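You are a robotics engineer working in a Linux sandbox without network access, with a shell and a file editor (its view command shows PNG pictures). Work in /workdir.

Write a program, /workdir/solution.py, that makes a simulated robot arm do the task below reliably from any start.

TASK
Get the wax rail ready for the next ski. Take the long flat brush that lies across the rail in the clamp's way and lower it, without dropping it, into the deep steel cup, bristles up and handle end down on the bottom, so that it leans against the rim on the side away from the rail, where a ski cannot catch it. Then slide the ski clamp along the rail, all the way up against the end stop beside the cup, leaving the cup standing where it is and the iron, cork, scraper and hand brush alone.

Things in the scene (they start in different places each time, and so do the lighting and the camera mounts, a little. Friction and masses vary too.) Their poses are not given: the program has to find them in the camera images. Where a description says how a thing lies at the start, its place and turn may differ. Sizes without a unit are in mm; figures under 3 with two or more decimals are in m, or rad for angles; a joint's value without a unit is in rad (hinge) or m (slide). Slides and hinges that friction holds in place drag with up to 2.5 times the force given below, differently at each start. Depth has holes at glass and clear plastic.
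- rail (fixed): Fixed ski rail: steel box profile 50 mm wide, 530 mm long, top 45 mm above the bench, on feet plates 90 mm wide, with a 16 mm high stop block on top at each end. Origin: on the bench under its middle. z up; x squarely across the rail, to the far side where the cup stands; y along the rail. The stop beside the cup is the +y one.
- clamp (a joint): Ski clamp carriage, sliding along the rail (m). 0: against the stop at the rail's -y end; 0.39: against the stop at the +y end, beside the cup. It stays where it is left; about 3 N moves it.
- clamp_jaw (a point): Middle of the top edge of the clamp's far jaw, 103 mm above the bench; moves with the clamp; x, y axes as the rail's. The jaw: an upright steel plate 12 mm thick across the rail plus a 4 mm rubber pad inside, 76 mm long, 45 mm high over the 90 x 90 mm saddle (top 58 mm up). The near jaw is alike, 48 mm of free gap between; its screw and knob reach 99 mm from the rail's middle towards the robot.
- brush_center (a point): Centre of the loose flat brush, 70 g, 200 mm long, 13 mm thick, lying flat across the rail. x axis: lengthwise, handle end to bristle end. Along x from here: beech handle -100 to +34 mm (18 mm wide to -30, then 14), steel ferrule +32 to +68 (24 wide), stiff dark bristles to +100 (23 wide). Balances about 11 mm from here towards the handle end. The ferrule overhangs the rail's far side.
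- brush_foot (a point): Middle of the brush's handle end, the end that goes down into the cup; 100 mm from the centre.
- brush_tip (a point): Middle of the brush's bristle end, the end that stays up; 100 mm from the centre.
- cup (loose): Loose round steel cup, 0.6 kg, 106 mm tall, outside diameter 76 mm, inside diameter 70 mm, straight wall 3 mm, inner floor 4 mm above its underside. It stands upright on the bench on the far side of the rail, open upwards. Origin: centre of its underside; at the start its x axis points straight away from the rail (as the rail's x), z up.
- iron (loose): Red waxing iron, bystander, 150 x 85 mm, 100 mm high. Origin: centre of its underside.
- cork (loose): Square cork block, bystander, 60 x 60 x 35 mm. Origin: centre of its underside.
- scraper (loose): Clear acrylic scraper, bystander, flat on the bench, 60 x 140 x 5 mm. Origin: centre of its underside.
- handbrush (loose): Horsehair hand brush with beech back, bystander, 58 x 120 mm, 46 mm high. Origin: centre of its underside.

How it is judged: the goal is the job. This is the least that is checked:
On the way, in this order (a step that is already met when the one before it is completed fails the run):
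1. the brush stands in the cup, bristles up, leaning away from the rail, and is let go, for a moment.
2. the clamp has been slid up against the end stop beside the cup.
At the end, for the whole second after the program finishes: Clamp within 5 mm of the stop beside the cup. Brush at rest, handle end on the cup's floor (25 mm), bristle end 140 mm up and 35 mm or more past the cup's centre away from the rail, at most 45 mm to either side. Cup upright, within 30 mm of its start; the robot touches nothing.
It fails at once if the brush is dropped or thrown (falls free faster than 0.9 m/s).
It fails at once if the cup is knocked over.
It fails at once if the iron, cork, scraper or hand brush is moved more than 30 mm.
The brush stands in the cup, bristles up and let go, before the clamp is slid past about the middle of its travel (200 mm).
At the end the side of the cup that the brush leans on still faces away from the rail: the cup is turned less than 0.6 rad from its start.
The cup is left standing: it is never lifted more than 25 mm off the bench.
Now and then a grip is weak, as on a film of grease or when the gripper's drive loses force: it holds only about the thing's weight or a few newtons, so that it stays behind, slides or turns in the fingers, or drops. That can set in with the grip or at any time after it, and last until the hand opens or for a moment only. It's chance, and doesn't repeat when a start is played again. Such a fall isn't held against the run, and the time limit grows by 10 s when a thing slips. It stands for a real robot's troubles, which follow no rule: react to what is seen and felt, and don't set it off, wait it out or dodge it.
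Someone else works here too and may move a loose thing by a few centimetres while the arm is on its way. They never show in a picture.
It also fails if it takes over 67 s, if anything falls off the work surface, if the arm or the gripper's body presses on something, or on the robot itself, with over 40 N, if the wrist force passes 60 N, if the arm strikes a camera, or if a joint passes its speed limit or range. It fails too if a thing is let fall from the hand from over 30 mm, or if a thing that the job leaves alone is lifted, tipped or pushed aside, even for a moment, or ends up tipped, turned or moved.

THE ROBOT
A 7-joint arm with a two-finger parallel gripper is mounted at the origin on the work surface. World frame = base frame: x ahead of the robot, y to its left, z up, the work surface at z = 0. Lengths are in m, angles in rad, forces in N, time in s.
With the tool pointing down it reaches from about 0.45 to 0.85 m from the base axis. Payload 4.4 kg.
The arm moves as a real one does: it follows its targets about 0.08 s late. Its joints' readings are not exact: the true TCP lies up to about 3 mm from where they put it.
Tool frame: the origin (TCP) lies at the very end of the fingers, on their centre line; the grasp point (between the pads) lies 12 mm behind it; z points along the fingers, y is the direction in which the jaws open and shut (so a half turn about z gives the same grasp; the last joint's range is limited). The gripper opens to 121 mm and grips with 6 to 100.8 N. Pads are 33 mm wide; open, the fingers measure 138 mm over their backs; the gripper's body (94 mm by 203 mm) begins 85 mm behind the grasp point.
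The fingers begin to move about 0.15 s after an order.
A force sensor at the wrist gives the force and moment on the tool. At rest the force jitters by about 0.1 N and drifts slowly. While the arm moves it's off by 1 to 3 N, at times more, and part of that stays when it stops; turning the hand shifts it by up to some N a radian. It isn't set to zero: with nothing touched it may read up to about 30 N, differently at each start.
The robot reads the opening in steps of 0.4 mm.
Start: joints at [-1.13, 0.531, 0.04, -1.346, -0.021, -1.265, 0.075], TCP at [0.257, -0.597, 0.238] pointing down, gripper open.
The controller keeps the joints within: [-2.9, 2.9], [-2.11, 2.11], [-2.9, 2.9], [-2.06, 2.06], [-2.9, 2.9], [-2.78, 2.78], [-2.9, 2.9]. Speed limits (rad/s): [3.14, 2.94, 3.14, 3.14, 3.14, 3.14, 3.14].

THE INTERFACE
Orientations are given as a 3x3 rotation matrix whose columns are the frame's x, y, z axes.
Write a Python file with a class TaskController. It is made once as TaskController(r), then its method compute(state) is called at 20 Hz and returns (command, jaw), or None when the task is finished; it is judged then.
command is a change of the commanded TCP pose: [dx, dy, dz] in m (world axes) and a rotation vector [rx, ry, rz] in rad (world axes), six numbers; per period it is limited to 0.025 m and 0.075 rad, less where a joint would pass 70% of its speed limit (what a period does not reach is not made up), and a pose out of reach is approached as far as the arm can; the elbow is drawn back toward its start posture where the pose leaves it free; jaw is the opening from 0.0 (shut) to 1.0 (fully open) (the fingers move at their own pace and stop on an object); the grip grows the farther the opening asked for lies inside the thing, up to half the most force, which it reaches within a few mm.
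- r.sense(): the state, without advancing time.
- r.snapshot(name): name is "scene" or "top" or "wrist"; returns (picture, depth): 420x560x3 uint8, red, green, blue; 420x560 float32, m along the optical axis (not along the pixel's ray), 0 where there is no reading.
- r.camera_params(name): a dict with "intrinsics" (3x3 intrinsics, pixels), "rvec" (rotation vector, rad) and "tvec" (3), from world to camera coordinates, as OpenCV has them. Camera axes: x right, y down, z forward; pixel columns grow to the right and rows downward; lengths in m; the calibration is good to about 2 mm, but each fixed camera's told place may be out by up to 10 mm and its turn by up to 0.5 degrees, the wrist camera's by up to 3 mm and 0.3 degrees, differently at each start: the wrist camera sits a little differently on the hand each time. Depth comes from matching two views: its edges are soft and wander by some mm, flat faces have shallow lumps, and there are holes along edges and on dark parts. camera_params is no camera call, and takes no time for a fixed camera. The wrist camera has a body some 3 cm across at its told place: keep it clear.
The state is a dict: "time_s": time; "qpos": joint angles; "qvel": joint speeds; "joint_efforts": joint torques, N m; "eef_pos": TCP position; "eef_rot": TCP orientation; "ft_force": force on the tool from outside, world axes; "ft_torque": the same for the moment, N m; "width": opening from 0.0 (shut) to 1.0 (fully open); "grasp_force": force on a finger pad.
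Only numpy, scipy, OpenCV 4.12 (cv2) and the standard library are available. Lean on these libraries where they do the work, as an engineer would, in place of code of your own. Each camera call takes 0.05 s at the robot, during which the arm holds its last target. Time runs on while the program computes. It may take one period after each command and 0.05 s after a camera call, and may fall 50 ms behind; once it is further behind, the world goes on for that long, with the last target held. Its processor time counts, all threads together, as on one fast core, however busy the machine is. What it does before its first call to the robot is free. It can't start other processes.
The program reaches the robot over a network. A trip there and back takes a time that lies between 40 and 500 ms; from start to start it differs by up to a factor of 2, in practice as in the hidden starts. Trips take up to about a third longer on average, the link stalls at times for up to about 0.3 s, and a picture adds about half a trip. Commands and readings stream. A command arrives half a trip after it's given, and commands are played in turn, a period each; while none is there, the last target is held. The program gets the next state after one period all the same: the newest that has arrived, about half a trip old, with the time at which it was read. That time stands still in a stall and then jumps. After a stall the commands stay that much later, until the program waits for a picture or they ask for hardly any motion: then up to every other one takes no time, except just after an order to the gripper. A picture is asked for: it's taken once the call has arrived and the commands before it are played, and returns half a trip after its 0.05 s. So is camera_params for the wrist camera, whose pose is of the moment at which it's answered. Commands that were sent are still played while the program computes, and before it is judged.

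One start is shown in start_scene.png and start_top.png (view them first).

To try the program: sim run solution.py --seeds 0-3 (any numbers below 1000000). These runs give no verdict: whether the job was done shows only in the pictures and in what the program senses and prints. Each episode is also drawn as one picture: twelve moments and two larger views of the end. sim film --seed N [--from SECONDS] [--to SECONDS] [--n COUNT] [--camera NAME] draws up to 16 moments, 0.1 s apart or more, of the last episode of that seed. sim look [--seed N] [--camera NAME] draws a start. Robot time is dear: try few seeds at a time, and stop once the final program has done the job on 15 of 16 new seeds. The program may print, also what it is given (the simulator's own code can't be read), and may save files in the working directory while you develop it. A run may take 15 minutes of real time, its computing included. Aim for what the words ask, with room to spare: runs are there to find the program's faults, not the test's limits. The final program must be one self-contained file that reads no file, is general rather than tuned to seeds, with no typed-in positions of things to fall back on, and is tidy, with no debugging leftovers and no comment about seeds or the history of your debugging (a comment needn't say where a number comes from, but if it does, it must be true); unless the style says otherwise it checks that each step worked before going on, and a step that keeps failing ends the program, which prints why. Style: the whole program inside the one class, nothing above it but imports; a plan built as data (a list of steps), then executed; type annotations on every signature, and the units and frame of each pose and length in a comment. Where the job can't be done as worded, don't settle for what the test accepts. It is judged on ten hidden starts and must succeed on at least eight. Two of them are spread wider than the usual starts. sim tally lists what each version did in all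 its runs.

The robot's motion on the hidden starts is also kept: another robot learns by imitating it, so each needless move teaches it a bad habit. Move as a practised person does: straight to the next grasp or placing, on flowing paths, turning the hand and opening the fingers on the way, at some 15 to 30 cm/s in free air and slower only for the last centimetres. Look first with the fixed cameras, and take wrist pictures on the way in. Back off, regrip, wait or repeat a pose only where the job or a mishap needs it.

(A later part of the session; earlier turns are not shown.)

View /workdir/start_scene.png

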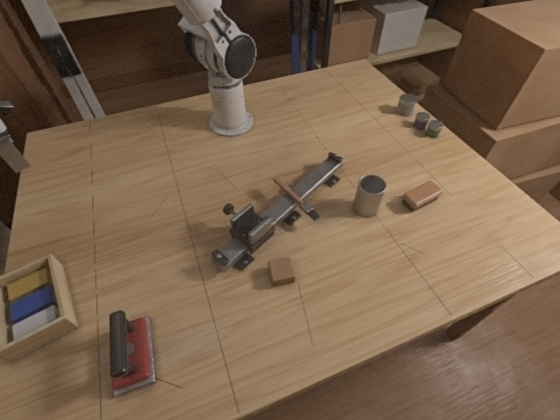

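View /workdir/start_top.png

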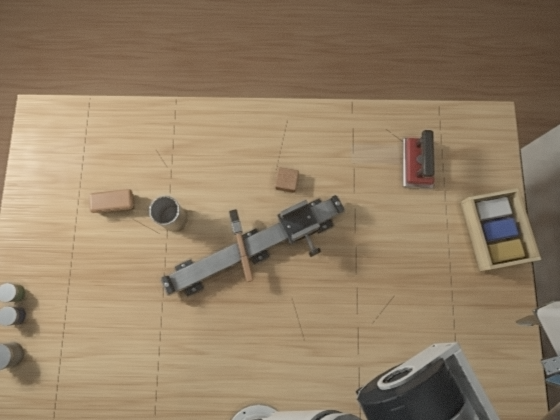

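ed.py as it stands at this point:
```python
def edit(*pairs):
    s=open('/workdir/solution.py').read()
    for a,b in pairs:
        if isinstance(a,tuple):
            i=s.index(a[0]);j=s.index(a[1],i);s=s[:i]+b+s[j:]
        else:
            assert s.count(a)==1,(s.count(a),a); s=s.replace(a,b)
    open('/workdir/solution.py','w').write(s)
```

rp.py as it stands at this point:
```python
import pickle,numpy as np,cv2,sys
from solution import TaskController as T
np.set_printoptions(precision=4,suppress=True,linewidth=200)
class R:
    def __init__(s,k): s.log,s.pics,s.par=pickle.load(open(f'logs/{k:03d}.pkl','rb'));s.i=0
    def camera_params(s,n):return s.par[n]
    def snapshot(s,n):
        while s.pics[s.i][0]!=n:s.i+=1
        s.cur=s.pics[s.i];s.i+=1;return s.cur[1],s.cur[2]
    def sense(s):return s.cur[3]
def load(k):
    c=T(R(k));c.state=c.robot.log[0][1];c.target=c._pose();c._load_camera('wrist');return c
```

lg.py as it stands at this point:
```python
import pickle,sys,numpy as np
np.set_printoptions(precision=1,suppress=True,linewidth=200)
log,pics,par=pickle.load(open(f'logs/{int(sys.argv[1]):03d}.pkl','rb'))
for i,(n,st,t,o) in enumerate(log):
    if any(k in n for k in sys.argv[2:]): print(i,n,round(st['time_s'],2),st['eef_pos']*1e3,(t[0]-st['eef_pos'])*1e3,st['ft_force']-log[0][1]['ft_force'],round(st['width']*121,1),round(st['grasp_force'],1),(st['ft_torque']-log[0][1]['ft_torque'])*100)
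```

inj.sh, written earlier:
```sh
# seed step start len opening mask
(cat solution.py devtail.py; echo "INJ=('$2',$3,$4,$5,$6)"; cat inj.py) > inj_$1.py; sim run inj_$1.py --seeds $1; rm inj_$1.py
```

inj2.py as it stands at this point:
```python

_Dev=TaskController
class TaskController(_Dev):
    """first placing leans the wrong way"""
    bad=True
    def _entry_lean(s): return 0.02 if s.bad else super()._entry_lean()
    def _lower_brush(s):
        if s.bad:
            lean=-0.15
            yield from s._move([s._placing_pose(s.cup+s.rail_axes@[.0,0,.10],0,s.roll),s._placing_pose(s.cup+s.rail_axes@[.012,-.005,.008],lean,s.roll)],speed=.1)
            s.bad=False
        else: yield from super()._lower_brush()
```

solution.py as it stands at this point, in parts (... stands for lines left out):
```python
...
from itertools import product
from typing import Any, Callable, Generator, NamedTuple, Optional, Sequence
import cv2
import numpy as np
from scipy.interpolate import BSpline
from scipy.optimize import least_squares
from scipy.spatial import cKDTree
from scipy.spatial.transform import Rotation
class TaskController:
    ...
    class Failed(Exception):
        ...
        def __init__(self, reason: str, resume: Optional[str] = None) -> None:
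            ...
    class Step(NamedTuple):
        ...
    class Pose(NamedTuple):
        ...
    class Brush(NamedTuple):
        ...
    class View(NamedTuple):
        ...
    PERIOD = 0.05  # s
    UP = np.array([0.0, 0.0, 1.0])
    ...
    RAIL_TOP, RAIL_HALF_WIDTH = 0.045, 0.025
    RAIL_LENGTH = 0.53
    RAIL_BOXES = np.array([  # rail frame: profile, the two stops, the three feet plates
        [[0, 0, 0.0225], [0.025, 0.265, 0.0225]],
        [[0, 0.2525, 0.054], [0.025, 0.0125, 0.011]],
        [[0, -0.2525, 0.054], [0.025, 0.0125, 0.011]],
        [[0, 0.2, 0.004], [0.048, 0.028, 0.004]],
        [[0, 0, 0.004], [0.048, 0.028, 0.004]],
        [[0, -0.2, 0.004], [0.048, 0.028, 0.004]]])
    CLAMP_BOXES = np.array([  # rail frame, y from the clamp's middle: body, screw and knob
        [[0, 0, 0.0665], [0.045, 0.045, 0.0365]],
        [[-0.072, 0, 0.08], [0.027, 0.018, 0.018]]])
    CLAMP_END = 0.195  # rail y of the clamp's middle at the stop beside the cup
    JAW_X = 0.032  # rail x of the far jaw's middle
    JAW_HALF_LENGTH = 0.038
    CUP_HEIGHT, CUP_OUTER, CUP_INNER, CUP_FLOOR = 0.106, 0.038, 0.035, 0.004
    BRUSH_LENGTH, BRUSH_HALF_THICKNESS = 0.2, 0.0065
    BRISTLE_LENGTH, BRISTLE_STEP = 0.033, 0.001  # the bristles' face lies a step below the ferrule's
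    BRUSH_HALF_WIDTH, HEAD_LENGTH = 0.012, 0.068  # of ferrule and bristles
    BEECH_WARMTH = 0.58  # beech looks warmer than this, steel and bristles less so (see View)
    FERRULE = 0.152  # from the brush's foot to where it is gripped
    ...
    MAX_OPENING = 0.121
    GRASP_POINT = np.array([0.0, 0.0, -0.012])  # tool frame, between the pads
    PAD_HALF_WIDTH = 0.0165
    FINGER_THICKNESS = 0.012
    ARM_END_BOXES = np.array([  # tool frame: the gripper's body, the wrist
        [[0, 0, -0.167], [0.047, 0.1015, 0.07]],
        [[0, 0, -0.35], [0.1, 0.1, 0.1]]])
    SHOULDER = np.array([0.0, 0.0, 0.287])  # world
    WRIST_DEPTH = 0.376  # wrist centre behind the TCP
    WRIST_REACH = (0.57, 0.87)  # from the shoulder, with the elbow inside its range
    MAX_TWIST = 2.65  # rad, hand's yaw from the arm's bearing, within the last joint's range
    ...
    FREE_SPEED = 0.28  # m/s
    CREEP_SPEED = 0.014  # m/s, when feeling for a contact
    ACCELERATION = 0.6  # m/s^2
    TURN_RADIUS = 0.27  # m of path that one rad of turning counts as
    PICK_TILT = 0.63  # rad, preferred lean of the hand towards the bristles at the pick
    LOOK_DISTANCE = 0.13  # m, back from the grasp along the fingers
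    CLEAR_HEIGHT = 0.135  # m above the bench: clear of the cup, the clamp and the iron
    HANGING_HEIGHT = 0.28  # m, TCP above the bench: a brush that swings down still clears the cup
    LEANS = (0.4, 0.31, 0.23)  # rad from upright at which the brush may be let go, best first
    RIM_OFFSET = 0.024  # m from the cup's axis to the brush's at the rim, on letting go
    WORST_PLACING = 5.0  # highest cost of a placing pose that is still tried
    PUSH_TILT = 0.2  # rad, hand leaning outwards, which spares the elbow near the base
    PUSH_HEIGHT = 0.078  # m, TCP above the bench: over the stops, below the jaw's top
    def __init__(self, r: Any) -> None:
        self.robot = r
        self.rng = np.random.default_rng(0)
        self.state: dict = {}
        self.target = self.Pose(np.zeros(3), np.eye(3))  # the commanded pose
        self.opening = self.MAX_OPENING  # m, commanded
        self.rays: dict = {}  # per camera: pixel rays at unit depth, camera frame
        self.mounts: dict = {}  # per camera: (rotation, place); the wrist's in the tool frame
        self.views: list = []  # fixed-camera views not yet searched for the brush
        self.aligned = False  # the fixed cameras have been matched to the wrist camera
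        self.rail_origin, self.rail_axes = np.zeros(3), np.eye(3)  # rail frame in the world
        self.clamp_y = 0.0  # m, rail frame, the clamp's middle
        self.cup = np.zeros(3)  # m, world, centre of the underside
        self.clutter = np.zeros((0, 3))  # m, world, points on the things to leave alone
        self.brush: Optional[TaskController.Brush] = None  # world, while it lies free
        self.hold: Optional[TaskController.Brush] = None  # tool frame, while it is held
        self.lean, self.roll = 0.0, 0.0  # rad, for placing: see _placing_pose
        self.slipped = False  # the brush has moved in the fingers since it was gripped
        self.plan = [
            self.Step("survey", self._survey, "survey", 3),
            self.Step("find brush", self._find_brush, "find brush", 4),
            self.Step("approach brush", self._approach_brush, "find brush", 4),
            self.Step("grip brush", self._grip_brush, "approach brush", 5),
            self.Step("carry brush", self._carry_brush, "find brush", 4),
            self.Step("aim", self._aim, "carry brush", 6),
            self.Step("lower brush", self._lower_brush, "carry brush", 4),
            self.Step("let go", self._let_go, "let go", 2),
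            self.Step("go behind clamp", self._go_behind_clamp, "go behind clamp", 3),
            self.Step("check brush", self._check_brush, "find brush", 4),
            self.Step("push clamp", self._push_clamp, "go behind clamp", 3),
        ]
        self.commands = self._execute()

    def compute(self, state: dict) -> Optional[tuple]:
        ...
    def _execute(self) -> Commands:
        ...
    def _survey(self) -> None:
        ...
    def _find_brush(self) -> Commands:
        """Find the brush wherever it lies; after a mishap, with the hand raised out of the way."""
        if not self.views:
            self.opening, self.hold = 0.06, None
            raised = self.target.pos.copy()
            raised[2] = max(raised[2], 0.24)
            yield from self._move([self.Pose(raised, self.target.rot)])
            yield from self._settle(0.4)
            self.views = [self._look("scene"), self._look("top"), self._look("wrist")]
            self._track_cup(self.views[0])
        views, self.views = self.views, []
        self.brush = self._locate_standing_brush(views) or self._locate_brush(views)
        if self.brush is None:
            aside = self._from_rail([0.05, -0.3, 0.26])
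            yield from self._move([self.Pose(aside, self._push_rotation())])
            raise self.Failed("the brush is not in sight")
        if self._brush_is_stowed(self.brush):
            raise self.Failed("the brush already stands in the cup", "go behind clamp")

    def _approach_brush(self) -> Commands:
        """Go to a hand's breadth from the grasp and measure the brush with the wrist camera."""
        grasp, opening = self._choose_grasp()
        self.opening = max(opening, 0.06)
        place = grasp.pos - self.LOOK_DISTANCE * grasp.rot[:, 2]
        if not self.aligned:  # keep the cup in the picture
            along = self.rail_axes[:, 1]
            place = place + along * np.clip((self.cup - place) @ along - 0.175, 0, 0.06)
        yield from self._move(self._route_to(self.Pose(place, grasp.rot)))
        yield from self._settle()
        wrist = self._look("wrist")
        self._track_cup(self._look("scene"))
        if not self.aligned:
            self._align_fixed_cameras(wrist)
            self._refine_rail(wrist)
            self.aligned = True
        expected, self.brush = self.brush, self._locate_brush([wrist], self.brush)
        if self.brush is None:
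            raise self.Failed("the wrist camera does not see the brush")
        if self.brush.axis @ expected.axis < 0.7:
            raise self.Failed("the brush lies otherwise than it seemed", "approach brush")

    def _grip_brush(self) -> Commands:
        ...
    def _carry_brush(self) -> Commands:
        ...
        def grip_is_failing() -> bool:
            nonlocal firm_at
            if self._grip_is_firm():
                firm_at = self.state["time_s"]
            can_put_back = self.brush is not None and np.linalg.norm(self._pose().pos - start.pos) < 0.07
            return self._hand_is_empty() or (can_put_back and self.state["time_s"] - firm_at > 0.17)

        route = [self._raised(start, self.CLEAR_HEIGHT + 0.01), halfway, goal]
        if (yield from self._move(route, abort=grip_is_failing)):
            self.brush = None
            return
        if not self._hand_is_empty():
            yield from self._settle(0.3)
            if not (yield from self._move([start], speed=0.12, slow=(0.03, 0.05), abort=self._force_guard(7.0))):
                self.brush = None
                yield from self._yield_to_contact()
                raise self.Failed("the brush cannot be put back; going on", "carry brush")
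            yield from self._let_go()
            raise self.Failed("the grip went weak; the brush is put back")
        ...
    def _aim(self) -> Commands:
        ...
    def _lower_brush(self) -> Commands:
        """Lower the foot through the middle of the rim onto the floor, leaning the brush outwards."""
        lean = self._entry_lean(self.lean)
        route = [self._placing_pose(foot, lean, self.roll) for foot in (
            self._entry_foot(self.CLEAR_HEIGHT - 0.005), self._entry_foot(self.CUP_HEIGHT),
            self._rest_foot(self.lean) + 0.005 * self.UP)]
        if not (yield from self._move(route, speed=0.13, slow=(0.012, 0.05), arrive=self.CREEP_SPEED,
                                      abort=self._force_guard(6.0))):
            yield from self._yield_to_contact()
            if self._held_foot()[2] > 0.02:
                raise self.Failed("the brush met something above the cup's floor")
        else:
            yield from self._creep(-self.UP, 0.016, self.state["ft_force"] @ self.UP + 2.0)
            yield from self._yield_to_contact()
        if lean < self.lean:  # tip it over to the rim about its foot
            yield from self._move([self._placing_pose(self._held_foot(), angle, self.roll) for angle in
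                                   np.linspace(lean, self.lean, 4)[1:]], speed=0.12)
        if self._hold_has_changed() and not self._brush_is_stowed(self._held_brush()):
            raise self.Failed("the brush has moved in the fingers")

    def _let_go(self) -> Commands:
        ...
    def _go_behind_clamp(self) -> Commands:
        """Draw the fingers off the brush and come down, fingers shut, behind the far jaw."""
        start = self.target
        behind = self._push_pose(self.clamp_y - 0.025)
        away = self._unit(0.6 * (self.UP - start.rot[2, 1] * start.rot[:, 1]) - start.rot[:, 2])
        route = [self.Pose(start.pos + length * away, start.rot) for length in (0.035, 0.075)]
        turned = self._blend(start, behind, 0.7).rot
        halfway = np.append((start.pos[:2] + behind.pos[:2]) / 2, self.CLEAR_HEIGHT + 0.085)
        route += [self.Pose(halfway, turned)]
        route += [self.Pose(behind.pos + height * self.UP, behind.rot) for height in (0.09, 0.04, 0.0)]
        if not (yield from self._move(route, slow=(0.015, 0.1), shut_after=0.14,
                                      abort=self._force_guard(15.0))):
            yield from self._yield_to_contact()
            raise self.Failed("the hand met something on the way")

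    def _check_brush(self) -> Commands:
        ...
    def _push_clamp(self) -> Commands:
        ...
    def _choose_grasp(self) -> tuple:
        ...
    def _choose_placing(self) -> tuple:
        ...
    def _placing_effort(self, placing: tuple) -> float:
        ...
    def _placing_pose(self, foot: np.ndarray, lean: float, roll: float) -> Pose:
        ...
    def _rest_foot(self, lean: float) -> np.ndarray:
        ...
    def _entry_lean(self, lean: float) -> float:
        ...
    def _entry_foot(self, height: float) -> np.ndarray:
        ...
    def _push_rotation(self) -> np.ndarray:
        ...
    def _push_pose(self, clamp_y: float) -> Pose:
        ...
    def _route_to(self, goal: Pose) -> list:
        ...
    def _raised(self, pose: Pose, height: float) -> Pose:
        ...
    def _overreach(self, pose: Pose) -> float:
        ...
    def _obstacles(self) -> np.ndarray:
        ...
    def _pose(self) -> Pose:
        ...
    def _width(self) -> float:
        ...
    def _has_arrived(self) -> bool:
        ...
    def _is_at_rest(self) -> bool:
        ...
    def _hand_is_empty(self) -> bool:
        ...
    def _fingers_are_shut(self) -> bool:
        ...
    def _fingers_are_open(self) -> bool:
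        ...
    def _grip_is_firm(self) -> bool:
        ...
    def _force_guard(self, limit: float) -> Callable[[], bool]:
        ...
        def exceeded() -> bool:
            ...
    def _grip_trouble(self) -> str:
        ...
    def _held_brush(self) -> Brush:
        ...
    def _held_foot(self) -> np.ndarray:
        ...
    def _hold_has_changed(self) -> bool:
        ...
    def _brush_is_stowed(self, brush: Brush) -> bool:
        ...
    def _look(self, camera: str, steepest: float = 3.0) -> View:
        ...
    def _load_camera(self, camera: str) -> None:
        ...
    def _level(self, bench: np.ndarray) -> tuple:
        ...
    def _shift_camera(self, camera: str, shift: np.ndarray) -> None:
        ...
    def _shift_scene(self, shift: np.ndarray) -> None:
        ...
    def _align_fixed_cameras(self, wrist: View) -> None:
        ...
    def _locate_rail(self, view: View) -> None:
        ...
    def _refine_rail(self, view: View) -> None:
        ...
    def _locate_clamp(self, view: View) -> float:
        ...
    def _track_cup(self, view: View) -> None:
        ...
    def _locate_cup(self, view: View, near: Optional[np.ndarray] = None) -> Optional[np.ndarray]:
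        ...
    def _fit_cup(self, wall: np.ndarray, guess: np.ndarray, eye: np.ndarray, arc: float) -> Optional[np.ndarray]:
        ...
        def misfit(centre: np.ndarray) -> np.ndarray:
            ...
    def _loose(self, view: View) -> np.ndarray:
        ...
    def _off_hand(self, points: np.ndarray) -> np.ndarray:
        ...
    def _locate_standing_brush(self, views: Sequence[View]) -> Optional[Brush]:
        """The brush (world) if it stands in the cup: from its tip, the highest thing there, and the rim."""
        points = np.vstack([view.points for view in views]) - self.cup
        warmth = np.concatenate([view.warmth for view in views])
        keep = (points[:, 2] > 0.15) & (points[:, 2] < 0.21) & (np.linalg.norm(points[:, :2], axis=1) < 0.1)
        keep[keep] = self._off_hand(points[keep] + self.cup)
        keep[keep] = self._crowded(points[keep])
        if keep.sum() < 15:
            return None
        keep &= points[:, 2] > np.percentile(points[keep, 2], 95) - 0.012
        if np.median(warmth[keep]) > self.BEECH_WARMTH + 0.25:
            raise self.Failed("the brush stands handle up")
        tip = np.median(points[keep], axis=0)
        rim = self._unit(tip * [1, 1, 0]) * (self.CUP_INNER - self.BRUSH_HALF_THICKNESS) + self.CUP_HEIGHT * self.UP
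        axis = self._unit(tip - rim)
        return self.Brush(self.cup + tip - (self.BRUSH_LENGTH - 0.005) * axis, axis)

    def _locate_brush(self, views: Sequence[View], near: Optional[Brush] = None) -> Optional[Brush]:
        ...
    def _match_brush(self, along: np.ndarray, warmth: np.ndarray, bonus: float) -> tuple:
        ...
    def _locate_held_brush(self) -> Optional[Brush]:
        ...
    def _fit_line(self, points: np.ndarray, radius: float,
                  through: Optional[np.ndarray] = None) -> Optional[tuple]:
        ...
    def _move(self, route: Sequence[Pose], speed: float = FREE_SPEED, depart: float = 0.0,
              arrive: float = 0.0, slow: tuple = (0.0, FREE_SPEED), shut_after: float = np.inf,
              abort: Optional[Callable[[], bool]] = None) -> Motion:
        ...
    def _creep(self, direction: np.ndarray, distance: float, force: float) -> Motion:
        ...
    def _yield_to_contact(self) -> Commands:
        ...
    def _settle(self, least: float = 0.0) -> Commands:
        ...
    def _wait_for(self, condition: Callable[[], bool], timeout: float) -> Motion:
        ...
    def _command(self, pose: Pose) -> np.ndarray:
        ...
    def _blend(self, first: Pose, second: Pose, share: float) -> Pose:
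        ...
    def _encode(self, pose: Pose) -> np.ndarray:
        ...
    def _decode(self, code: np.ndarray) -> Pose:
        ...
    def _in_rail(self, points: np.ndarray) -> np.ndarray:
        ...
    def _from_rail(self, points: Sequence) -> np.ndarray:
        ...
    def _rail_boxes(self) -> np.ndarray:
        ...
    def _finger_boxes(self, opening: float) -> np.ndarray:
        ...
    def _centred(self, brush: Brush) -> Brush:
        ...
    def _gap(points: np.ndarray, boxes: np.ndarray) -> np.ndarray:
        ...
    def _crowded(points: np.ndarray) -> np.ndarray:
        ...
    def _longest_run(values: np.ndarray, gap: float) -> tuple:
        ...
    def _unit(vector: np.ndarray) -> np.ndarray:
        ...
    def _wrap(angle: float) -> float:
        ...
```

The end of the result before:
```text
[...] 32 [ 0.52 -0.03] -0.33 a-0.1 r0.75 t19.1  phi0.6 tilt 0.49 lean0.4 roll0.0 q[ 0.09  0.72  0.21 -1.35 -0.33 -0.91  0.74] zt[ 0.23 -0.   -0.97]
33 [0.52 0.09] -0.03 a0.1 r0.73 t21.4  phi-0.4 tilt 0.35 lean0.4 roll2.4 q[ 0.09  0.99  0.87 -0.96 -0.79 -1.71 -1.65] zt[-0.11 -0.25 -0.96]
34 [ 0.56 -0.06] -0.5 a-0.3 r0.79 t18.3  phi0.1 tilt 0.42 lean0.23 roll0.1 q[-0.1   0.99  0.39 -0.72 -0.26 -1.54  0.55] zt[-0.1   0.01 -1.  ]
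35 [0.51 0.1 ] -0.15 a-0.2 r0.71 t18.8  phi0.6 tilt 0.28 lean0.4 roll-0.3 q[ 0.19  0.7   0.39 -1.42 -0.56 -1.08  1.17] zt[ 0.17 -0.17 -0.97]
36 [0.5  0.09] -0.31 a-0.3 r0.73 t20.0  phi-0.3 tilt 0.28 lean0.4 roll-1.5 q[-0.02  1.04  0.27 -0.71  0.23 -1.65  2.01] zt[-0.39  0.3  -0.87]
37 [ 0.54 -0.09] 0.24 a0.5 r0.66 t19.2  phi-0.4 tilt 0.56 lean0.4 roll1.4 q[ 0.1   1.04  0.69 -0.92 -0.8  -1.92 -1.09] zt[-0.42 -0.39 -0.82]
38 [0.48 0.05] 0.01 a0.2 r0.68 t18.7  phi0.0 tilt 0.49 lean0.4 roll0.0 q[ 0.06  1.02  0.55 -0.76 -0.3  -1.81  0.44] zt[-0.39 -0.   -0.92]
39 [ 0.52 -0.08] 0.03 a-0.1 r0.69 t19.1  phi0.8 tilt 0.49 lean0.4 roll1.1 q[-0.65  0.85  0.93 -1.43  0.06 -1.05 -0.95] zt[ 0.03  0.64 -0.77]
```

```bash
cd /workdir; python3 - <<'E'
from ed import edit
edit(
('''        if not (yield from self._move(route, slow=(0.015, 0.1), shut''','''        if start.rot[2, 2] > -0.45:  # from a level hand the elbow may fall short: let it catch up aloft
            yield from self._move(route[:-2], shut_after=0.14)
            yield from self._settle()
            route = route[-2:]
        if not (yield from self._move(route, slow=(0.015, 0.1), shut'''),
)
E
sed -i 's/def _entry_lean(s): return 0.02 if s.bad else super()._entry_lean()/def _entry_lean(s,l): return 0.02 if s.bad else super()._entry_lean(l)/' inj2.py
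cat solution.py devtail.py inj2.py > inj_lean.py; sim run inj_lean.py --seeds 15;  bash inj.sh 14 "carry brush" 1 30 0.0236 0; bash inj.sh 16 "carry brush" 14 2 0.0246 1
```

```text
seed 15: ran (41.77 s, 0.08 s of it while the program computed)
  peaks (forces smoothed over 0.04 s; joint_speed as a share of its limit): {'wrist_N': 18.5, 'joint_speed': 0.5}
  printed:
      [0.2] survey F0.0 rail [0.532 0.001] yaw 0.23 clamp -0.153 cup [177.1 172.2   0. ]
      [0.2] find brush F0.0 c [ 6.4 26.4 48.9] ax [ 0.999 -0.042  0.   ] cup [177.1 172.2   0. ] al False o [0.532 0.001]
      [3.8] approach brush F1.8 c [12.2 24.5 51.1] ax [ 1.    -0.029  0.   ] cup [176.1 167.9   0. ] al True o [0.53  0.012]
      [5.4] grip brush F1.9 w 0.0240 gf 50 Brush(foot=array([-0.129,  0.   ,  0.069]), axis=array([ 0.847,  0.   , -0.531]))
      [7.8] carry brush F3.0 
         held [-2.4  0.  -2.2] 0.007
      [8.5] aim F0.9 roll 1.1 cup [176.6 170.1   0. ] q [-0.5  0.5  0.5 -1.6  0.9 -1.  -1.8]
      [9.9] lower brush F1.8 foot [188.6 165.1   8. ] meas [186.7 166.3  32.2] f [0.719 0.487 0.167]
      [10.5] let go F2.5 
      [13.6] go behind clamp F2.1 
         stowed False [22. 14. -1.] [-55. -33. 177.] cup [176.1 168.6   0. ]
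      [14.2] check brush F1.5 
    14.2 s, check brush: the brush does not lean in the cup as it should
         stowed False [22. 14. -1.] [-55. -33. 177.] cup [176.1 168.6   0. ]
      [14.2] find brush F0.0 c [159.7 158.7  87.6] ax [-0.389 -0.235  0.891] cup [176.1 168.6   0. ] al True o [0.53  0.012]
      [17.5] approach brush F6.7 c [171.2 146.1 102.1] ax [-0.558 -0.19   0.808] cup [175.8 168.6   0. ] al True o [0.53  0.012]
      [19.1] grip brush F2.0 w 0.0236 gf 50 Brush(foot=array([-0.08 , -0.   ,  0.118]), axis=array([ 0.524,  0.   , -0.852]))
      [20.9] carry brush F2.9 
    20.9 s, carry brush: the grip went weak; the brush is put back
         stowed False [18. 16. 11.] [-55. -48. 186.] cup [176.6 169.7   0. ]
      [22.6] find brush F1.7 c [158.3 153.7  98.4] ax [-0.365 -0.319  0.874] cup [176.6 169.7   0. ] al True o [0.53  0.012]
      [23.4] approach brush F1.1 
    23.4 s, approach brush: the wrist camera does not see the brush
         stowed False [17. 14.  8.] [-53. -46. 186.] cup [176.1 168.9   0. ]
      [24.2] find brush F0.5 c [158.1 153.3  96.9] ax [-0.347 -0.3    0.888] cup [176.1 168.9   0. ] al True o [0.53  0.012]
      [24.8] approach brush F1.4 c [168.7 147.6  98.9] ax [-0.505 -0.261  0.823] cup [176.8 169.1   0. ] al True o [0.53  0.012]
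      [26.4] grip brush F2.1 w 0.0240 gf 50 Brush(foot=array([-0.077, -0.   ,  0.119]), axis=array([ 0.509,  0.   , -0.861]))
      [29.6] carry brush F3.9 
         held [20.1  0.  10.1] -0.134
      [30.0] aim F0.2 roll 0.0 cup [180.1 169.6   0. ] q [ 0.2  0.6  0.4 -1.2 -0.2 -1.3  0.3]
    30.0 s, aim: the brush has moved in the fingers
      [30.7] carry brush F1.9 
         held [0.1 0.  0. ] -0.001
      [30.9] aim F0.0 roll 0.0 cup [181.1 169.6   0. ] q [ 0.2  0.7  0.4 -1.  -0.2 -1.5  0.3]
         held [-11.8   0.   -8.2] 0.084
         stowed True [-31.  -0.  13.] [ 62.  -0. 190.] cup [181.1 169.6   0. ]
      [33.0] lower brush F4.9 foot [150.4 169.5  12.9] meas [150.4 169.3  12.3] f [0.768 0.452 3.404]
      [33.4] let go F3.2 
      [36.2] go behind clamp F5.4 
         stowed True [-26.  -2.  -2.] [ 64.   4. 176.] cup [181.2 170.1   0. ]
      [36.8] check brush F0.0 
      [40.5] push clamp F19.7 clamp 0.1948 maxy 0.1363
    40.5 s, done: brush in the cup, clamp at the stop.
seed 15 drawn, picture: /workdir/pics/film_25_15.png
1 run
seed 14: ran (25.8 s, 0.07 s of it while the program computed)
  peaks (forces smoothed over 0.04 s; joint_speed as a share of its limit): {'wrist_N': 20.75, 'joint_speed': 0.46}
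  printed:
      [0.2] survey F0.0 rail [ 0.507 -0.067] yaw 0.12 clamp -0.145 cup [165.5 173.1   0. ]
      [0.2] find brush F0.0 c [11.5 33.3 49.5] ax [ 1.    -0.012  0.   ] cup [165.5 173.1   0. ] al False o [ 0.507 -0.067]
      [3.4] approach brush F2.8 c [13.6 34.1 50.9] ax [ 1.    -0.029  0.   ] cup [164.8 169.9   0. ] al True o [ 0.511 -0.068]
      [5.0] grip brush F1.7 w 0.0236 gf 50 Brush(foot=array([-0.146, -0.   ,  0.03 ]), axis=array([ 0.961,  0.   , -0.276]))
      [7.3] carry brush F11.2 
    7.3 s, carry brush: the grip went weak; the brush is put back
      [9.3] find brush F2.1 c [12.  34.2 50.4] ax [ 0.999 -0.039  0.   ] cup [164.9 170.1   0. ] al True o [ 0.511 -0.068]
      [10.3] approach brush F1.7 c [13.8 34.2 50.8] ax [ 0.999 -0.039  0.   ] cup [164.  169.6   0. ] al True o [ 0.511 -0.068]
      [11.9] grip brush F2.0 w 0.0236 gf 50 Brush(foot=array([-0.146, -0.   ,  0.03 ]), axis=array([ 0.961,  0.   , -0.277]))
      [14.1] carry brush F2.2 
         held [-0.7  0.  -3. ] 0.003
      [14.3] aim F0.0 roll 0.9 cup [164.9 169.2   0. ] q [-0.6  0.6  0.5 -1.6  1.  -1.  -1.6]
         held [-0.7  0.  -3. ] 0.003
      [16.4] lower brush F6.2 foot [145.5 169.    7.1] meas [145.8 169.5   7. ] f [-0.644 -0.418  4.739]
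      [16.8] let go F4.3 
      [19.6] go behind clamp F2.1 
         stowed True [-24.   1.   1.] [ 66.  -2. 180.] cup [164.7 169.7   0. ]
      [19.9] check brush F0.0 
      [24.5] push clamp F21.0 clamp 0.1964 maxy 0.1461
    24.5 s, done: brush in the cup, clamp at the stop.
seed 14 drawn, picture: /workdir/pics/film_26_14.png
1 run
seed 16: ran (21.02 s, 0.13 s of it while the program computed)
  peaks (forces smoothed over 0.04 s; joint_speed as a share of its limit): {'wrist_N': 16.02, 'joint_speed': 0.47}
  printed:
      [0.3] survey F0.0 rail [ 0.528 -0.104] yaw 0.21 clamp -0.147 cup [172.2 130.6   0. ]
      [0.3] find brush F0.0 c [ 7.4 42.2 49.1] ax [ 0.961 -0.278  0.   ] cup [172.2 130.6   0. ] al False o [ 0.528 -0.104]
      [3.5] approach brush F4.5 c [ 8.1 38.4 51.1] ax [ 0.963 -0.269  0.   ] cup [171.3 128.7   0. ] al True o [ 0.53 -0.1 ]
      [5.0] grip brush F1.7 w 0.0236 gf 50 Brush(foot=array([-0.146, -0.   ,  0.03 ]), axis=array([ 0.961,  0.   , -0.276]))
      [7.1] carry brush F4.2 
         held [21.8  0.  48.6] -0.319
      [7.4] aim F0.0 roll 0.7 cup [170.7 127.9   0. ] q [-0.7  0.5  0.6 -1.6  0.9 -0.9 -1.5]
    7.4 s, aim: the brush has moved in the fingers
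      [8.4] carry brush F2.5 
         held [-0.2  0.  -0.6] 0.004
      [9.0] aim F1.1 roll 1.0 cup [172.3 128.9   0. ] q [-0.7  0.5  0.5 -1.6  0.8 -1.1 -1.9]
         held [-1.3  0.  -3.6] 0.024
      [12.2] lower brush F13.3 foot [151.5 126.5   5.2] meas [154.5 128.1   7. ] f [ 0.383 -2.123 16.538]
      [12.6] let go F16.2 
      [15.3] go behind clamp F2.2 
         stowed True [-21.   1.   3.] [ 66.  -4. 183.] cup [171.  129.1   0. ]
      [15.6] check brush F0.0 
      [19.6] push clamp F14.3 clamp 0.1941 maxy 0.1433
    19.6 s, done: brush in the cup, clamp at the stop.
seed 16 drawn, picture: /workdir/pics/film_27_16.png
1 run
```

```bash
cd /workdir; export OMP_NUM_THREADS=1 OPENBLAS_NUM_THREADS=1; python3 - <<'E'
from ed import edit
edit(
('''        if np.median(warmth[keep]) > self.BEECH_WARMTH + 0.25:
            raise self.Failed("the brush stands handle up")
''',''),
('''        return self.Brush(self.cup + tip - (self.BRUSH_LENGTH - 0.005) * axis, axis)
''','''        if np.median(warmth[keep]) > self.BEECH_WARMTH + 0.25:  # the handle is on top
            return self.Brush(self.cup + tip, -axis)
        return self.Brush(self.cup + tip - (self.BRUSH_LENGTH - 0.005) * axis, axis)
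'''),
('''        if self.brush is None:
            aside''','''        if self.brush is None or self.brush.axis[2] < -0.7:
            aside'''),
('''"the brush is not in sight"''','''"the brush is not in sight, or stands handle up"'''),
('''        expected, self.brush = self.brush, self._locate_brush([wrist], self.brush)
''','''        expected, standing = self.brush, self.brush.axis[2] > 0.7
        self.brush = self._locate_standing_brush([wrist]) if standing else self._locate_brush([wrist], expected)
'''),
('''        if self.brush is None:
            raise self.Failed("the wrist camera does''','''        if self.brush is None or self.brush.axis[2] < -0.7:
            raise self.Failed("the wrist camera does'''),
('"the grip went weak; the brush is put back")','"the grip went weak; the brush is put back", "approach brush")'),
(("        if lean < self.lean:","        if self._hold_has_changed() and"),'''        if lean < self.lean:  # tip it over to the rim about the edge of its foot
            foot = self._held_foot()
            yield from self._move([self._placing_pose(foot + 0.011 * np.sin(angle) * self.UP, angle, self.roll)
                                   for angle in np.linspace(lean, self.lean, 4)[1:]], speed=0.15)
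'''),
("abort=self._force_guard(6.0))):\n            yield from self._yield_to_contact()\n            if","abort=self._force_guard(7.0))):\n            yield from self._yield_to_contact()\n            if"),
("@ self.UP + 2.0)","@ self.UP + 2.5)"),
)
E
cat > t6.py <<'E'
from rp import *
np.set_printoptions(precision=3)
for k in (9,10,11):
    c=load(k);c._survey();list(c._find_brush());w=c._look('wrist');c._track_cup(c._look('scene'));c._align_fixed_cameras(w);c._refine_rail(w)
    vs=[c._look(n) for n in('scene','top','wrist')];print(k,c._locate_standing_brush(vs))
import os
for k in range(12,len(os.listdir('logs'))):
    c=load(k);c._survey();list(c._find_brush());w=c._look('wrist');c._track_cup(c._look('scene'));c._align_fixed_cameras(w);c._refine_rail(w)
    print(k,[round(l[1]['time_s'],1) for l in c.robot.log if l[0]=='carry brush' and l[1]['grasp_force']<30][:20])
    if len(c.robot.pics)>18:
      while c.robot.i<len(c.robot.pics):
        n=c.robot.pics[c.robot.i][0];v=c._look(n);b=c._locate_standing_brush([v]);print('   ',n,round(c.state['time_s'],1),b and (((b.foot+.2*b.axis-c.cup)@c.rail_axes*1e3).round(),b.axis@c.rail_axes))
E
python3 t6.py
```

```text
9 None
10 None
11 None
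12 [6.1, 6.1, 6.2, 6.2, 6.3, 6.3, 6.4, 6.4, 6.5, 6.5, 6.6, 6.6, 6.7, 6.7, 6.8, 6.8, 6.8, 6.8, 7.0, 7.0]
13 [5.4, 5.4, 5.5, 5.5, 5.6, 5.6, 5.7, 5.7, 5.8, 5.8, 5.9, 5.9, 6.0, 6.0, 6.1, 6.1, 6.2, 6.2, 6.3, 6.3]
14 [19.3, 19.4, 19.4, 19.5, 19.5, 19.6, 19.6, 19.7, 19.7, 19.8, 19.8, 19.9, 19.9, 20.0, 20.0, 20.1, 20.1, 20.2, 20.2, 20.3]
    scene 8.4 (array([42., 33.,  6.]), array([ 0.192,  0.15 , -0.97 ]))
    wrist 8.5 None
    scene 14.1 (array([-51., -35., 180.]), array([-0.34 , -0.235,  0.91 ]))
    top 14.2 (array([-58., -32., 174.]), array([-0.421, -0.233,  0.876]))
    wrist 17.4 (array([-54., -39., 188.]), array([-0.347, -0.251,  0.904]))
    scene 17.5 (array([-50., -37., 180.]), array([-0.337, -0.25 ,  0.908]))
    scene 22.3 (array([-49., -41., 179.]), array([-0.335, -0.281,  0.899]))
    top 22.4 (array([-55., -35., 173.]), array([-0.405, -0.254,  0.878]))
    wrist 22.6 (array([-54., -47., 186.]), array([-0.359, -0.308,  0.881]))
    wrist 23.3 (array([-53., -46., 186.]), array([-0.352, -0.304,  0.885]))
    scene 23.4 (array([-50., -41., 178.]), array([-0.347, -0.286,  0.893]))
    scene 24.0 (array([-49., -41., 178.]), array([-0.335, -0.281,  0.899]))
    top 24.1 (array([-53., -33., 174.]), array([-0.378, -0.235,  0.895]))
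    wrist 24.2 (array([-53., -45., 186.]), array([-0.347, -0.297,  0.89 ]))
    wrist 24.7 (array([-53., -44., 186.]), array([-0.343, -0.287,  0.894]))
    scene 24.8 (array([-50., -40., 178.]), array([-0.343, -0.279,  0.897]))
    scene 29.9 (array([14.,  2., -0.]), array([-0.13 , -0.014, -0.991]))
    wrist 30.0 None
    scene 30.8 (array([29.,  3., -7.]), array([ 0.009,  0.001, -1.   ]))
    wrist 30.9 None
    wrist 33.0 None
    scene 36.7 (array([ 71.,  -2., 177.]), array([ 0.508, -0.011,  0.861]))
    top 36.8 (array([ 65.,   9., 173.]), array([0.477, 0.066, 0.876]))
    scene 40.5 (array([ 71.,  -1., 179.]), array([ 0.502, -0.005,  0.865]))
15 [5.4, 5.4, 5.5, 5.5, 5.6, 5.6, 5.7, 5.7, 5.8, 5.8, 5.9, 5.9, 6.0, 6.0, 6.1, 6.1, 6.2, 6.2, 6.3, 6.3]
16 [6.0, 6.0]
```

```bash
cd /workdir; python3 lg.py 14 carry | sed -n 44,75p | cut -c1-130; cat solution.py devtail.py > dev.py; sim run dev.py --seeds 20-31 > b1.txt; grep -E "^seed .*(ran|stopped)|peaks| s, |stowed|held|approach|find|lower" b1.txt | cut -c1-150; sim tally | tail -2
```

```text
139 carry brush 7.53 [646.9 190.8 276.2] [16.3 32.9  4.1] [-0.6 -0.1  0.2] 24.0 50.0 [-91.5  25.9  21.4]
140 carry brush 7.58 [649.4 196.1 277.2] [14.7 29.5  3.1] [-0.9 -0.9 -1.3] 24.0 50.0 [-98.4  32.5  22.7]
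141 carry brush 7.63 [651.9 201.3 278.2] [12.9 25.5  2.1] [-0.6 -1.2 -0.7] 24.0 50.0 [-103.4   37.7   21.3]
142 carry brush 7.68 [654.3 206.5 279.2] [10.8 21.   1.2] [-0.9 -0.1 -0.7] 24.0 50.0 [-108.    43.4   23.3]
143 carry brush 7.72 [656.1 210.4 279.7] [ 9.3 17.8  0.7] [-0.4 -0.8 -1. ] 24.0 50.0 [-112.3   47.1   22.7]
348 carry brush 19.11 [635.7 179.2 132.2] [ 0.1 -0.1  1.2] [-0.2  0.   0.9] 23.6 50.4 [-12.6  53.8   9.2]
349 carry brush 19.17 [635.6 179.3 132.2] [ 0.1 -0.1  3. ] [-0.2  0.   0.6] 23.6 50.4 [-11.4  52.2  10.1]
350 carry brush 19.21 [635.6 179.3 132.2] [ 0.1 -0.1  6.7] [-0.1  0.   0.3] 23.6 50.4 [-10.1  48.4   9.4]
351 carry brush 19.27 [635.7 179.4 132.7] [ 0.  -0.2 11.4] [-0.   0.3 -0.7] 23.6 37.7 [-2.5 49.8 10.3]
352 carry brush 19.32 [635.6 179.3 133.9] [ 0.3 -0.1 17. ] [ 0.3  0.5 -1.4] 24.0 6.8 [-10.6  38.6   8.3]
353 carry brush 19.36 [635.  179.  135.8] [ 1.   0.3 23.3] [ 0.1  0.1 -1.6] 24.0 2.9 [-22.   43.5   8.2]
354 carry brush 19.42 [634.6 178.7 140.8] [ 1.6  0.8 28.1] [ 0.3 -0.4 -1.6] 24.0 2.4 [-21.   44.9   8.5]
355 carry brush 19.47 [634.8 178.7 147.2] [ 1.5  0.8 21.7] [ 0.5 -0.3 -1.9] 24.0 2.4 [-18.3  45.    8.3]
356 carry brush 19.51 [635.1 178.8 153.8] [ 1.1  0.7 15.1] [ 0.9 -0.3 -1.2] 24.0 2.4 [-18.6  45.1   6.4]
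357 carry brush 19.57 [635.9 179.  164.5] [0.4 0.5 4.4] [-1.1  0.3  2. ] 22.8 2.3 [-15.5  48.1   6.5]
358 carry brush 19.62 [637.5 179.5 170.7] [-1.2 -0.  -1.8] [0.7 0.  3.4] 22.8 2.4 [-14.2  36.9   9.4]
359 carry brush 19.67 [638.  179.8 172.4] [-1.8 -0.3 -3.5] [ 0.  -0.4  1.2] 22.5 2.4 [-19.4  45.4   8.6]
360 carry brush 19.71 [637.8 179.8 172. ] [-1.6 -0.3 -3.1] [ 0.4 -0.3  0.5] 22.5 2.4 [-19.7  42.3   7.1]
361 carry brush 19.77 [637.2 179.7 170.9] [-0.9 -0.2 -2.7] [-0.1 -0.2  0.4] 22.5 2.4 [-17.3  44.5   7.6]
362 carry brush 19.82 [636.6 179.6 169.9] [-0.4 -0.1 -4. ] [-0.1 -0.2  0.4] 22.5 2.4 [-18.1  45.    7.5]
363 carry brush 19.87 [636.2 179.5 169.3] [-0.1 -0.1 -6.7] [-0.  -0.1  0.6] 22.5 2.4 [-16.6  42.5   6. ]
364 carry brush 19.92 [635.9 179.4 168.6] [ 0.2 -0.  -8.5] [-0.3 -0.1  1.1] 22.5 2.4 [-20.8  46.9   7.1]
365 carry brush 19.97 [636.1 179.5 167.1] [ 0.  -0.1 -9.6] [0.2 0.1 1.8] 22.5 2.4 [-13.7  42.    7.9]
366 carry brush 20.02 [636.2 179.5 164.5] [-0.2 -0.1 -9.5] [ 0.3 -0.   1.4] 22.8 2.4 [-15.   40.8   8.5]
367 carry brush 20.07 [636.  179.4 161.3] [ 0.  -0.1 -8.8] [0.1 0.1 0.5] 22.8 2.4 [-15.   44.4   9.6]
368 carry brush 20.12 [635.7 179.4 158.3] [ 0.3 -0.  -8.2] [ 0.  -0.2  0.3] 22.8 2.4 [-13.6  45.6   7.9]
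369 carry brush 20.17 [635.6 179.3 155.5] [ 0.4 -0.  -8. ] [-0.1 -0.2  1.3] 23.2 2.7 [-10.1  51.9   9.3]
370 carry brush 20.22 [635.6 179.3 153. ] [ 0.3 -0.1 -7.9] [-0.1 -0.1  0.5] 23.6 2.3 [-12.6  49.3   7.8]
371 carry brush 20.27 [635.6 179.3 150.5] [ 0.2 -0.  -8. ] [-0.   0.3  0.9] 24.0 2.4 [-14.6  45.4   7.3]
372 carry brush 20.32 [635.7 179.2 148.1] [ 0.1  0.  -8.1] [0.2 0.4 0.8] 24.0 2.4 [-13.4  45.7   7.9]
373 carry brush 20.37 [635.7 179.2 145.7] [ 0.1 -0.  -8.2] [-0.2  0.2  0.6] 24.0 2.4 [-12.7  48.3   9.6]
374 carry brush 20.42 [635.7 179.2 143.2] [ 0.1 -0.  -8.2] [0.2 0.2 0.4] 24.0 2.4 [-10.9  49.5   8.1]
seed 20: ran (19.44 s, 0.26 s of it while the program computed)
  peaks (forces smoothed over 0.04 s; joint_speed as a share of its limit): {'wrist_N': 17.59, 'joint_speed': 0.35}
      [0.4] find brush F0.0 c [  3.8 -11.1  48.7] ax [0.993 0.115 0.   ] cup [162.7 166.3   0. ] al False o [0.491 0.028]
      [4.3] approach brush F5.4 c [ 10.6 -10.7  51. ] ax [0.993 0.117 0.   ] cup [162.3 163.5   0. ] al True o [0.49  0.031]
         held [ 0.3  0.  -2.2] 0.0
         held [-0.5  0.  -3.3] 0.009
      [10.3] lower brush F7.5 foot [143.6 161.7   6.8] meas [143.9 161.7   6.4] f [-0.107 -0.008  5.799]
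         stowed True [-30.  -1.  -1.] [ 66.   3. 174.] cup [161.8 162.9   0. ]
    18.1 s, done: brush in the cup, clamp at the stop.
seed 21: ran (18.89 s, 0.23 s of it while the program computed)
  peaks (forces smoothed over 0.04 s; joint_speed as a share of its limit): {'wrist_N': 15.78, 'joint_speed': 0.61}
      [0.4] find brush F0.0 c [17.9 12.5 48.9] ax [0.962 0.272 0.   ] cup [166.7 134.6   0. ] al False o [ 0.483 -0.003]
      [3.7] approach brush F1.6 c [20.  11.5 50.6] ax [0.963 0.27  0.   ] cup [167.8 132.2   0. ] al True o [0.485 0.002]
         held [-0.3  0.  -1.4] -0.004
         held [-0.7  0.  -2.8] 0.006
      [9.8] lower brush F10.1 foot [147.8 130.8   7. ] meas [148.  130.3   7. ] f [-0.126  0.152  4.539]
         stowed True [-29.   1.   3.] [ 68.  -3. 177.] cup [167.7 132.7   0. ]
    17.6 s, done: brush in the cup, clamp at the stop.
seed 22: ran (18.42 s, 0.07 s of it while the program computed)
  peaks (forces smoothed over 0.04 s; joint_speed as a share of its limit): {'wrist_N': 13.55, 'joint_speed': 0.43}
      [0.3] find brush F0.0 c [18.2 41.2 49.3] ax [ 0.967 -0.254  0.   ] cup [164.2 162.6   0. ] al False o [ 0.427 -0.113]
      [3.0] approach brush F2.5 c [21.2 37.8 50.9] ax [ 0.964 -0.265  0.   ] cup [164.3 160.3   0. ] al True o [ 0.434 -0.108]
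         held [ 0.3  0.  -0.4] -0.004
         held [-2.2  0.  -2.8] 0.017
      [9.7] lower brush F9.8 foot [143.1 160.1   5.9] meas [143.8 159.9   5.6] f [ 0.122 -0.437  3.626]
         stowed True [-28.  -1.  -1.] [ 65.   2. 176.] cup [164.5 160.3   0. ]
    17.1 s, done: brush in the cup, clamp at the stop.
seed 23: ran (18.97 s, 0.16 s of it while the program computed)
  peaks (forces smoothed over 0.04 s; joint_speed as a share of its limit): {'wrist_N': 12.37, 'joint_speed': 0.53}
      [0.3] find brush F0.0 c [17.3 -4.5 47.9] ax [0.993 0.116 0.   ] cup [164.6 148.    0. ] al False o [ 0.519 -0.005]
      [3.6] approach brush F2.0 c [18.2 -6.4 50.7] ax [0.992 0.128 0.   ] cup [162.1 143.8   0. ] al True o [0.524 0.005]
         held [-1.1  0.  -4.1] 0.0
         held [-1.3  0.  -4.6] 0.003
      [9.8] lower brush F5.6 foot [142.1 143.4   7.8] meas [142.3 143.8   7.6] f [-0.057 -0.166  4.253]
         stowed True [-18.   0.  -8.] [ 58.  -1. 177.] cup [162.8 143.1   0. ]
    17.6 s, done: brush in the cup, clamp at the stop.
seed 24: ran (18.24 s, 0.08 s of it while the program computed)
  peaks (forces smoothed over 0.04 s; joint_speed as a share of its limit): {'wrist_N': 17.73, 'joint_speed': 0.46}
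      [0.3] find brush F0.0 c [12.7 38.8 48.1] ax [0.99  0.145 0.   ] cup [170.4 168.4   0. ] al False o [0.497 0.058]
      [3.9] approach brush F2.2 c [14.4 37.4 50.9] ax [0.99  0.141 0.   ] cup [170.7 164.7   0. ] al True o [0.501 0.061]
         held [0.2 0.  0.1] 0.002
         held [-0.1  0.  -0.7] 0.008
      [9.6] lower brush F6.7 foot [152.2 164.6  10.7] meas [152.4 164.8  10.4] f [ 0.489 -0.116  4.429]
         stowed True [-18.  -1.  -2.] [ 61.   3. 182.] cup [171.6 165.1   0. ]
    16.9 s, done: brush in the cup, clamp at the stop.
seed 25: ran (18.16 s, 0.13 s of it while the program computed)
  peaks (forces smoothed over 0.04 s; joint_speed as a share of its limit): {'wrist_N': 18.56, 'joint_speed': 0.37}
      [0.3] find brush F0.0 c [ 6.9 49.6 49.1] ax [ 0.98 -0.2   0.  ] cup [155.9 175.6   0. ] al False o [ 0.444 -0.17 ]
      [3.1] approach brush F2.3 c [11.6 46.6 51.1] ax [ 0.974 -0.226  0.   ] cup [156.4 171.5   0. ] al True o [ 0.448 -0.161]
         held [-0.8  0.  -0.3] -0.006
         held [-2.4  0.  -3.3] 0.016
      [9.4] lower brush F12.5 foot [136.6 169.5   8. ] meas [136.7 170.1   7.6] f [0.079 0.234 3.062]
         stowed True [-25.   3.  -2.] [ 63.  -7. 177.] cup [156.8 173.8   0. ]
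    16.8 s, done: brush in the cup, clamp at the stop.
seed 26: ran (19.07 s, 0.17 s of it while the program computed)
  peaks (forces smoothed over 0.04 s; joint_speed as a share of its limit): {'wrist_N': 18.63, 'joint_speed': 0.45}
      [0.3] find brush F0.0 c [10.6 22.6 48.5] ax [1.    0.029 0.   ] cup [155.8 154.3   0. ] al False o [0.492 0.045]
      [3.9] approach brush F2.1 c [13.5 23.  51.3] ax [0.999 0.035 0.   ] cup [155.4 151.9   0. ] al True o [0.495 0.048]
         held [ 1.3  0.  -2.3] 0.0
         held [ 1.  0. -3.] 0.005
      [10.0] lower brush F5.3 foot [136.4 151.6   4.8] meas [136.6 152.    4.5] f [-0.048 -0.282  4.158]
         stowed True [-24.   1.  -2.] [ 64.  -2. 178.] cup [155.2 151.6   0. ]
    17.8 s, done: brush in the cup, clamp at the stop.
seed 27: ran (18.42 s, 0.23 s of it while the program computed)
  peaks (forces smoothed over 0.04 s; joint_speed as a share of its limit): {'wrist_N': 16.89, 'joint_speed': 0.43}
      [0.4] find brush F0.0 c [ 16.1 -19.7  47.6] ax [ 0.994 -0.112  0.   ] cup [175.1 144.2   0. ] al False o [ 0.505 -0.069]
      [3.5] approach brush F2.0 c [ 18.1 -20.9  50.8] ax [ 0.991 -0.131  0.   ] cup [174.8 141.6   0. ] al True o [ 0.5   -0.071]
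         held [-0.3  0.   0.2] -0.001
         held [-0.4  0.  -0.4] 0.004
      [9.8] lower brush F10.4 foot [155.3 140.8   7.4] meas [155.6 141.2   7. ] f [-0.43   0.208  3.499]
         stowed True [-25.   1.  -3.] [ 63.  -3. 177.] cup [176.2 142.    0. ]
    17.1 s, done: brush in the cup, clamp at the stop.
seed 28: ran (18.96 s, 0.14 s of it while the program computed)
  peaks (forces smoothed over 0.04 s; joint_speed as a share of its limit): {'wrist_N': 17.12, 'joint_speed': 0.68}
      [0.3] find brush F0.0 c [11.  33.2 48.8] ax [0.999 0.039 0.   ] cup [172.8 138.4   0. ] al False o [0.461 0.153]
      [4.0] approach brush F2.5 c [12.3 34.2 50.4] ax [1.    0.017 0.   ] cup [170.2 135.    0. ] al True o [0.468 0.15 ]
         held [-0.9  0.   1.7] -0.008
         held [-1.6  0.  -1.1] 0.01
      [9.9] lower brush F8.8 foot [150.2 135.2   8.1] meas [150.6 134.5   8.3] f [-0.409 -0.413  1.527]
         stowed True [-26.   1.  -5.] [ 62.  -1. 174.] cup [170.5 134.3   0. ]
    17.6 s, done: brush in the cup, clamp at the stop.
seed 29: ran (19.07 s, 0.15 s of it while the program computed)
  peaks (forces smoothed over 0.04 s; joint_speed as a share of its limit): {'wrist_N': 15.51, 'joint_speed': 0.52}
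      [0.3] find brush F0.0 c [12.6 -4.4 48.3] ax [ 0.989 -0.149  0.   ] cup [154.2 156.9   0. ] al False o [0.575 0.019]
      [3.8] approach brush F2.1 c [17.5 -7.5 50.4] ax [ 0.988 -0.156  0.   ] cup [152.9 155.3   0. ] al True o [0.569 0.028]
         held [-1.8  0.  -3.6] 0.002
         held [-1.8  0.  -4.6] 0.008
      [10.2] lower brush F11.8 foot [134.2 153.8   7.8] meas [134.6 153.5   7.5] f [0.581 0.428 1.599]
         stowed True [-28.  -1.  -1.] [ 65.   2. 175.] cup [152.2 153.4   0. ]
    17.8 s, done: brush in the cup, clamp at the stop.
seed 30: ran (18.21 s, 0.15 s of it while the program computed)
  peaks (forces smoothed over 0.04 s; joint_speed as a share of its limit): {'wrist_N': 16.36, 'joint_speed': 0.58}
      [0.3] find brush F0.0 c [18.3  3.2 48.4] ax [ 0.999 -0.055  0.   ] cup [165.3 134.7   0. ] al False o [ 0.559 -0.091]
      [3.6] approach brush F2.3 c [17.5  1.1 50.6] ax [ 0.998 -0.067  0.   ] cup [164.5 130.6   0. ] al True o [ 0.558 -0.086]
         held [-0.3  0.  -0. ] -0.007
         held [-0.8  0.  -2.1] 0.008
      [9.5] lower brush F5.5 foot [145.2 131.8   6.7] meas [145.5 132.2   6.5] f [-0.311 -0.192  3.768]
         stowed True [-25.  -0.   0.] [ 65.   0. 178.] cup [165.4 131.7   0. ]
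    16.9 s, done: brush in the cup, clamp at the stop.
seed 31: ran (19.11 s, 0.07 s of it while the program computed)
  peaks (forces smoothed over 0.04 s; joint_speed as a share of its limit): {'wrist_N': 16.68, 'joint_speed': 0.53}
      [0.3] find brush F0.0 c [12.1 47.1 48.5] ax [ 0.999 -0.051  0.   ] cup [172.2 152.5   0. ] al False o [ 0.514 -0.093]
      [3.4] approach brush F1.7 c [12.  47.  50.8] ax [ 0.999 -0.049  0.   ] cup [171.8 150.7   0. ] al True o [ 0.514 -0.089]
         held [ 0.   0.  -1.6] -0.0
         held [-0.3  0.  -4.4] 0.018
      [9.6] lower brush F6.7 foot [150.9 149.    8.4] meas [151.1 149.8   8.4] f [-0.529  0.605  3.468]
         stowed True [-27.   0.   2.] [ 67.  -1. 178.] cup [171.8 150.6   0. ]
    17.8 s, done: brush in the cup, clamp at the stop.
version 14, dev.py: 12 runs, on seeds 20-31; peak wrist force 19 N, highest fall 0 mm, largest shift of a thing to be left alone 6 mm
The program as it stands hasn't run.
```

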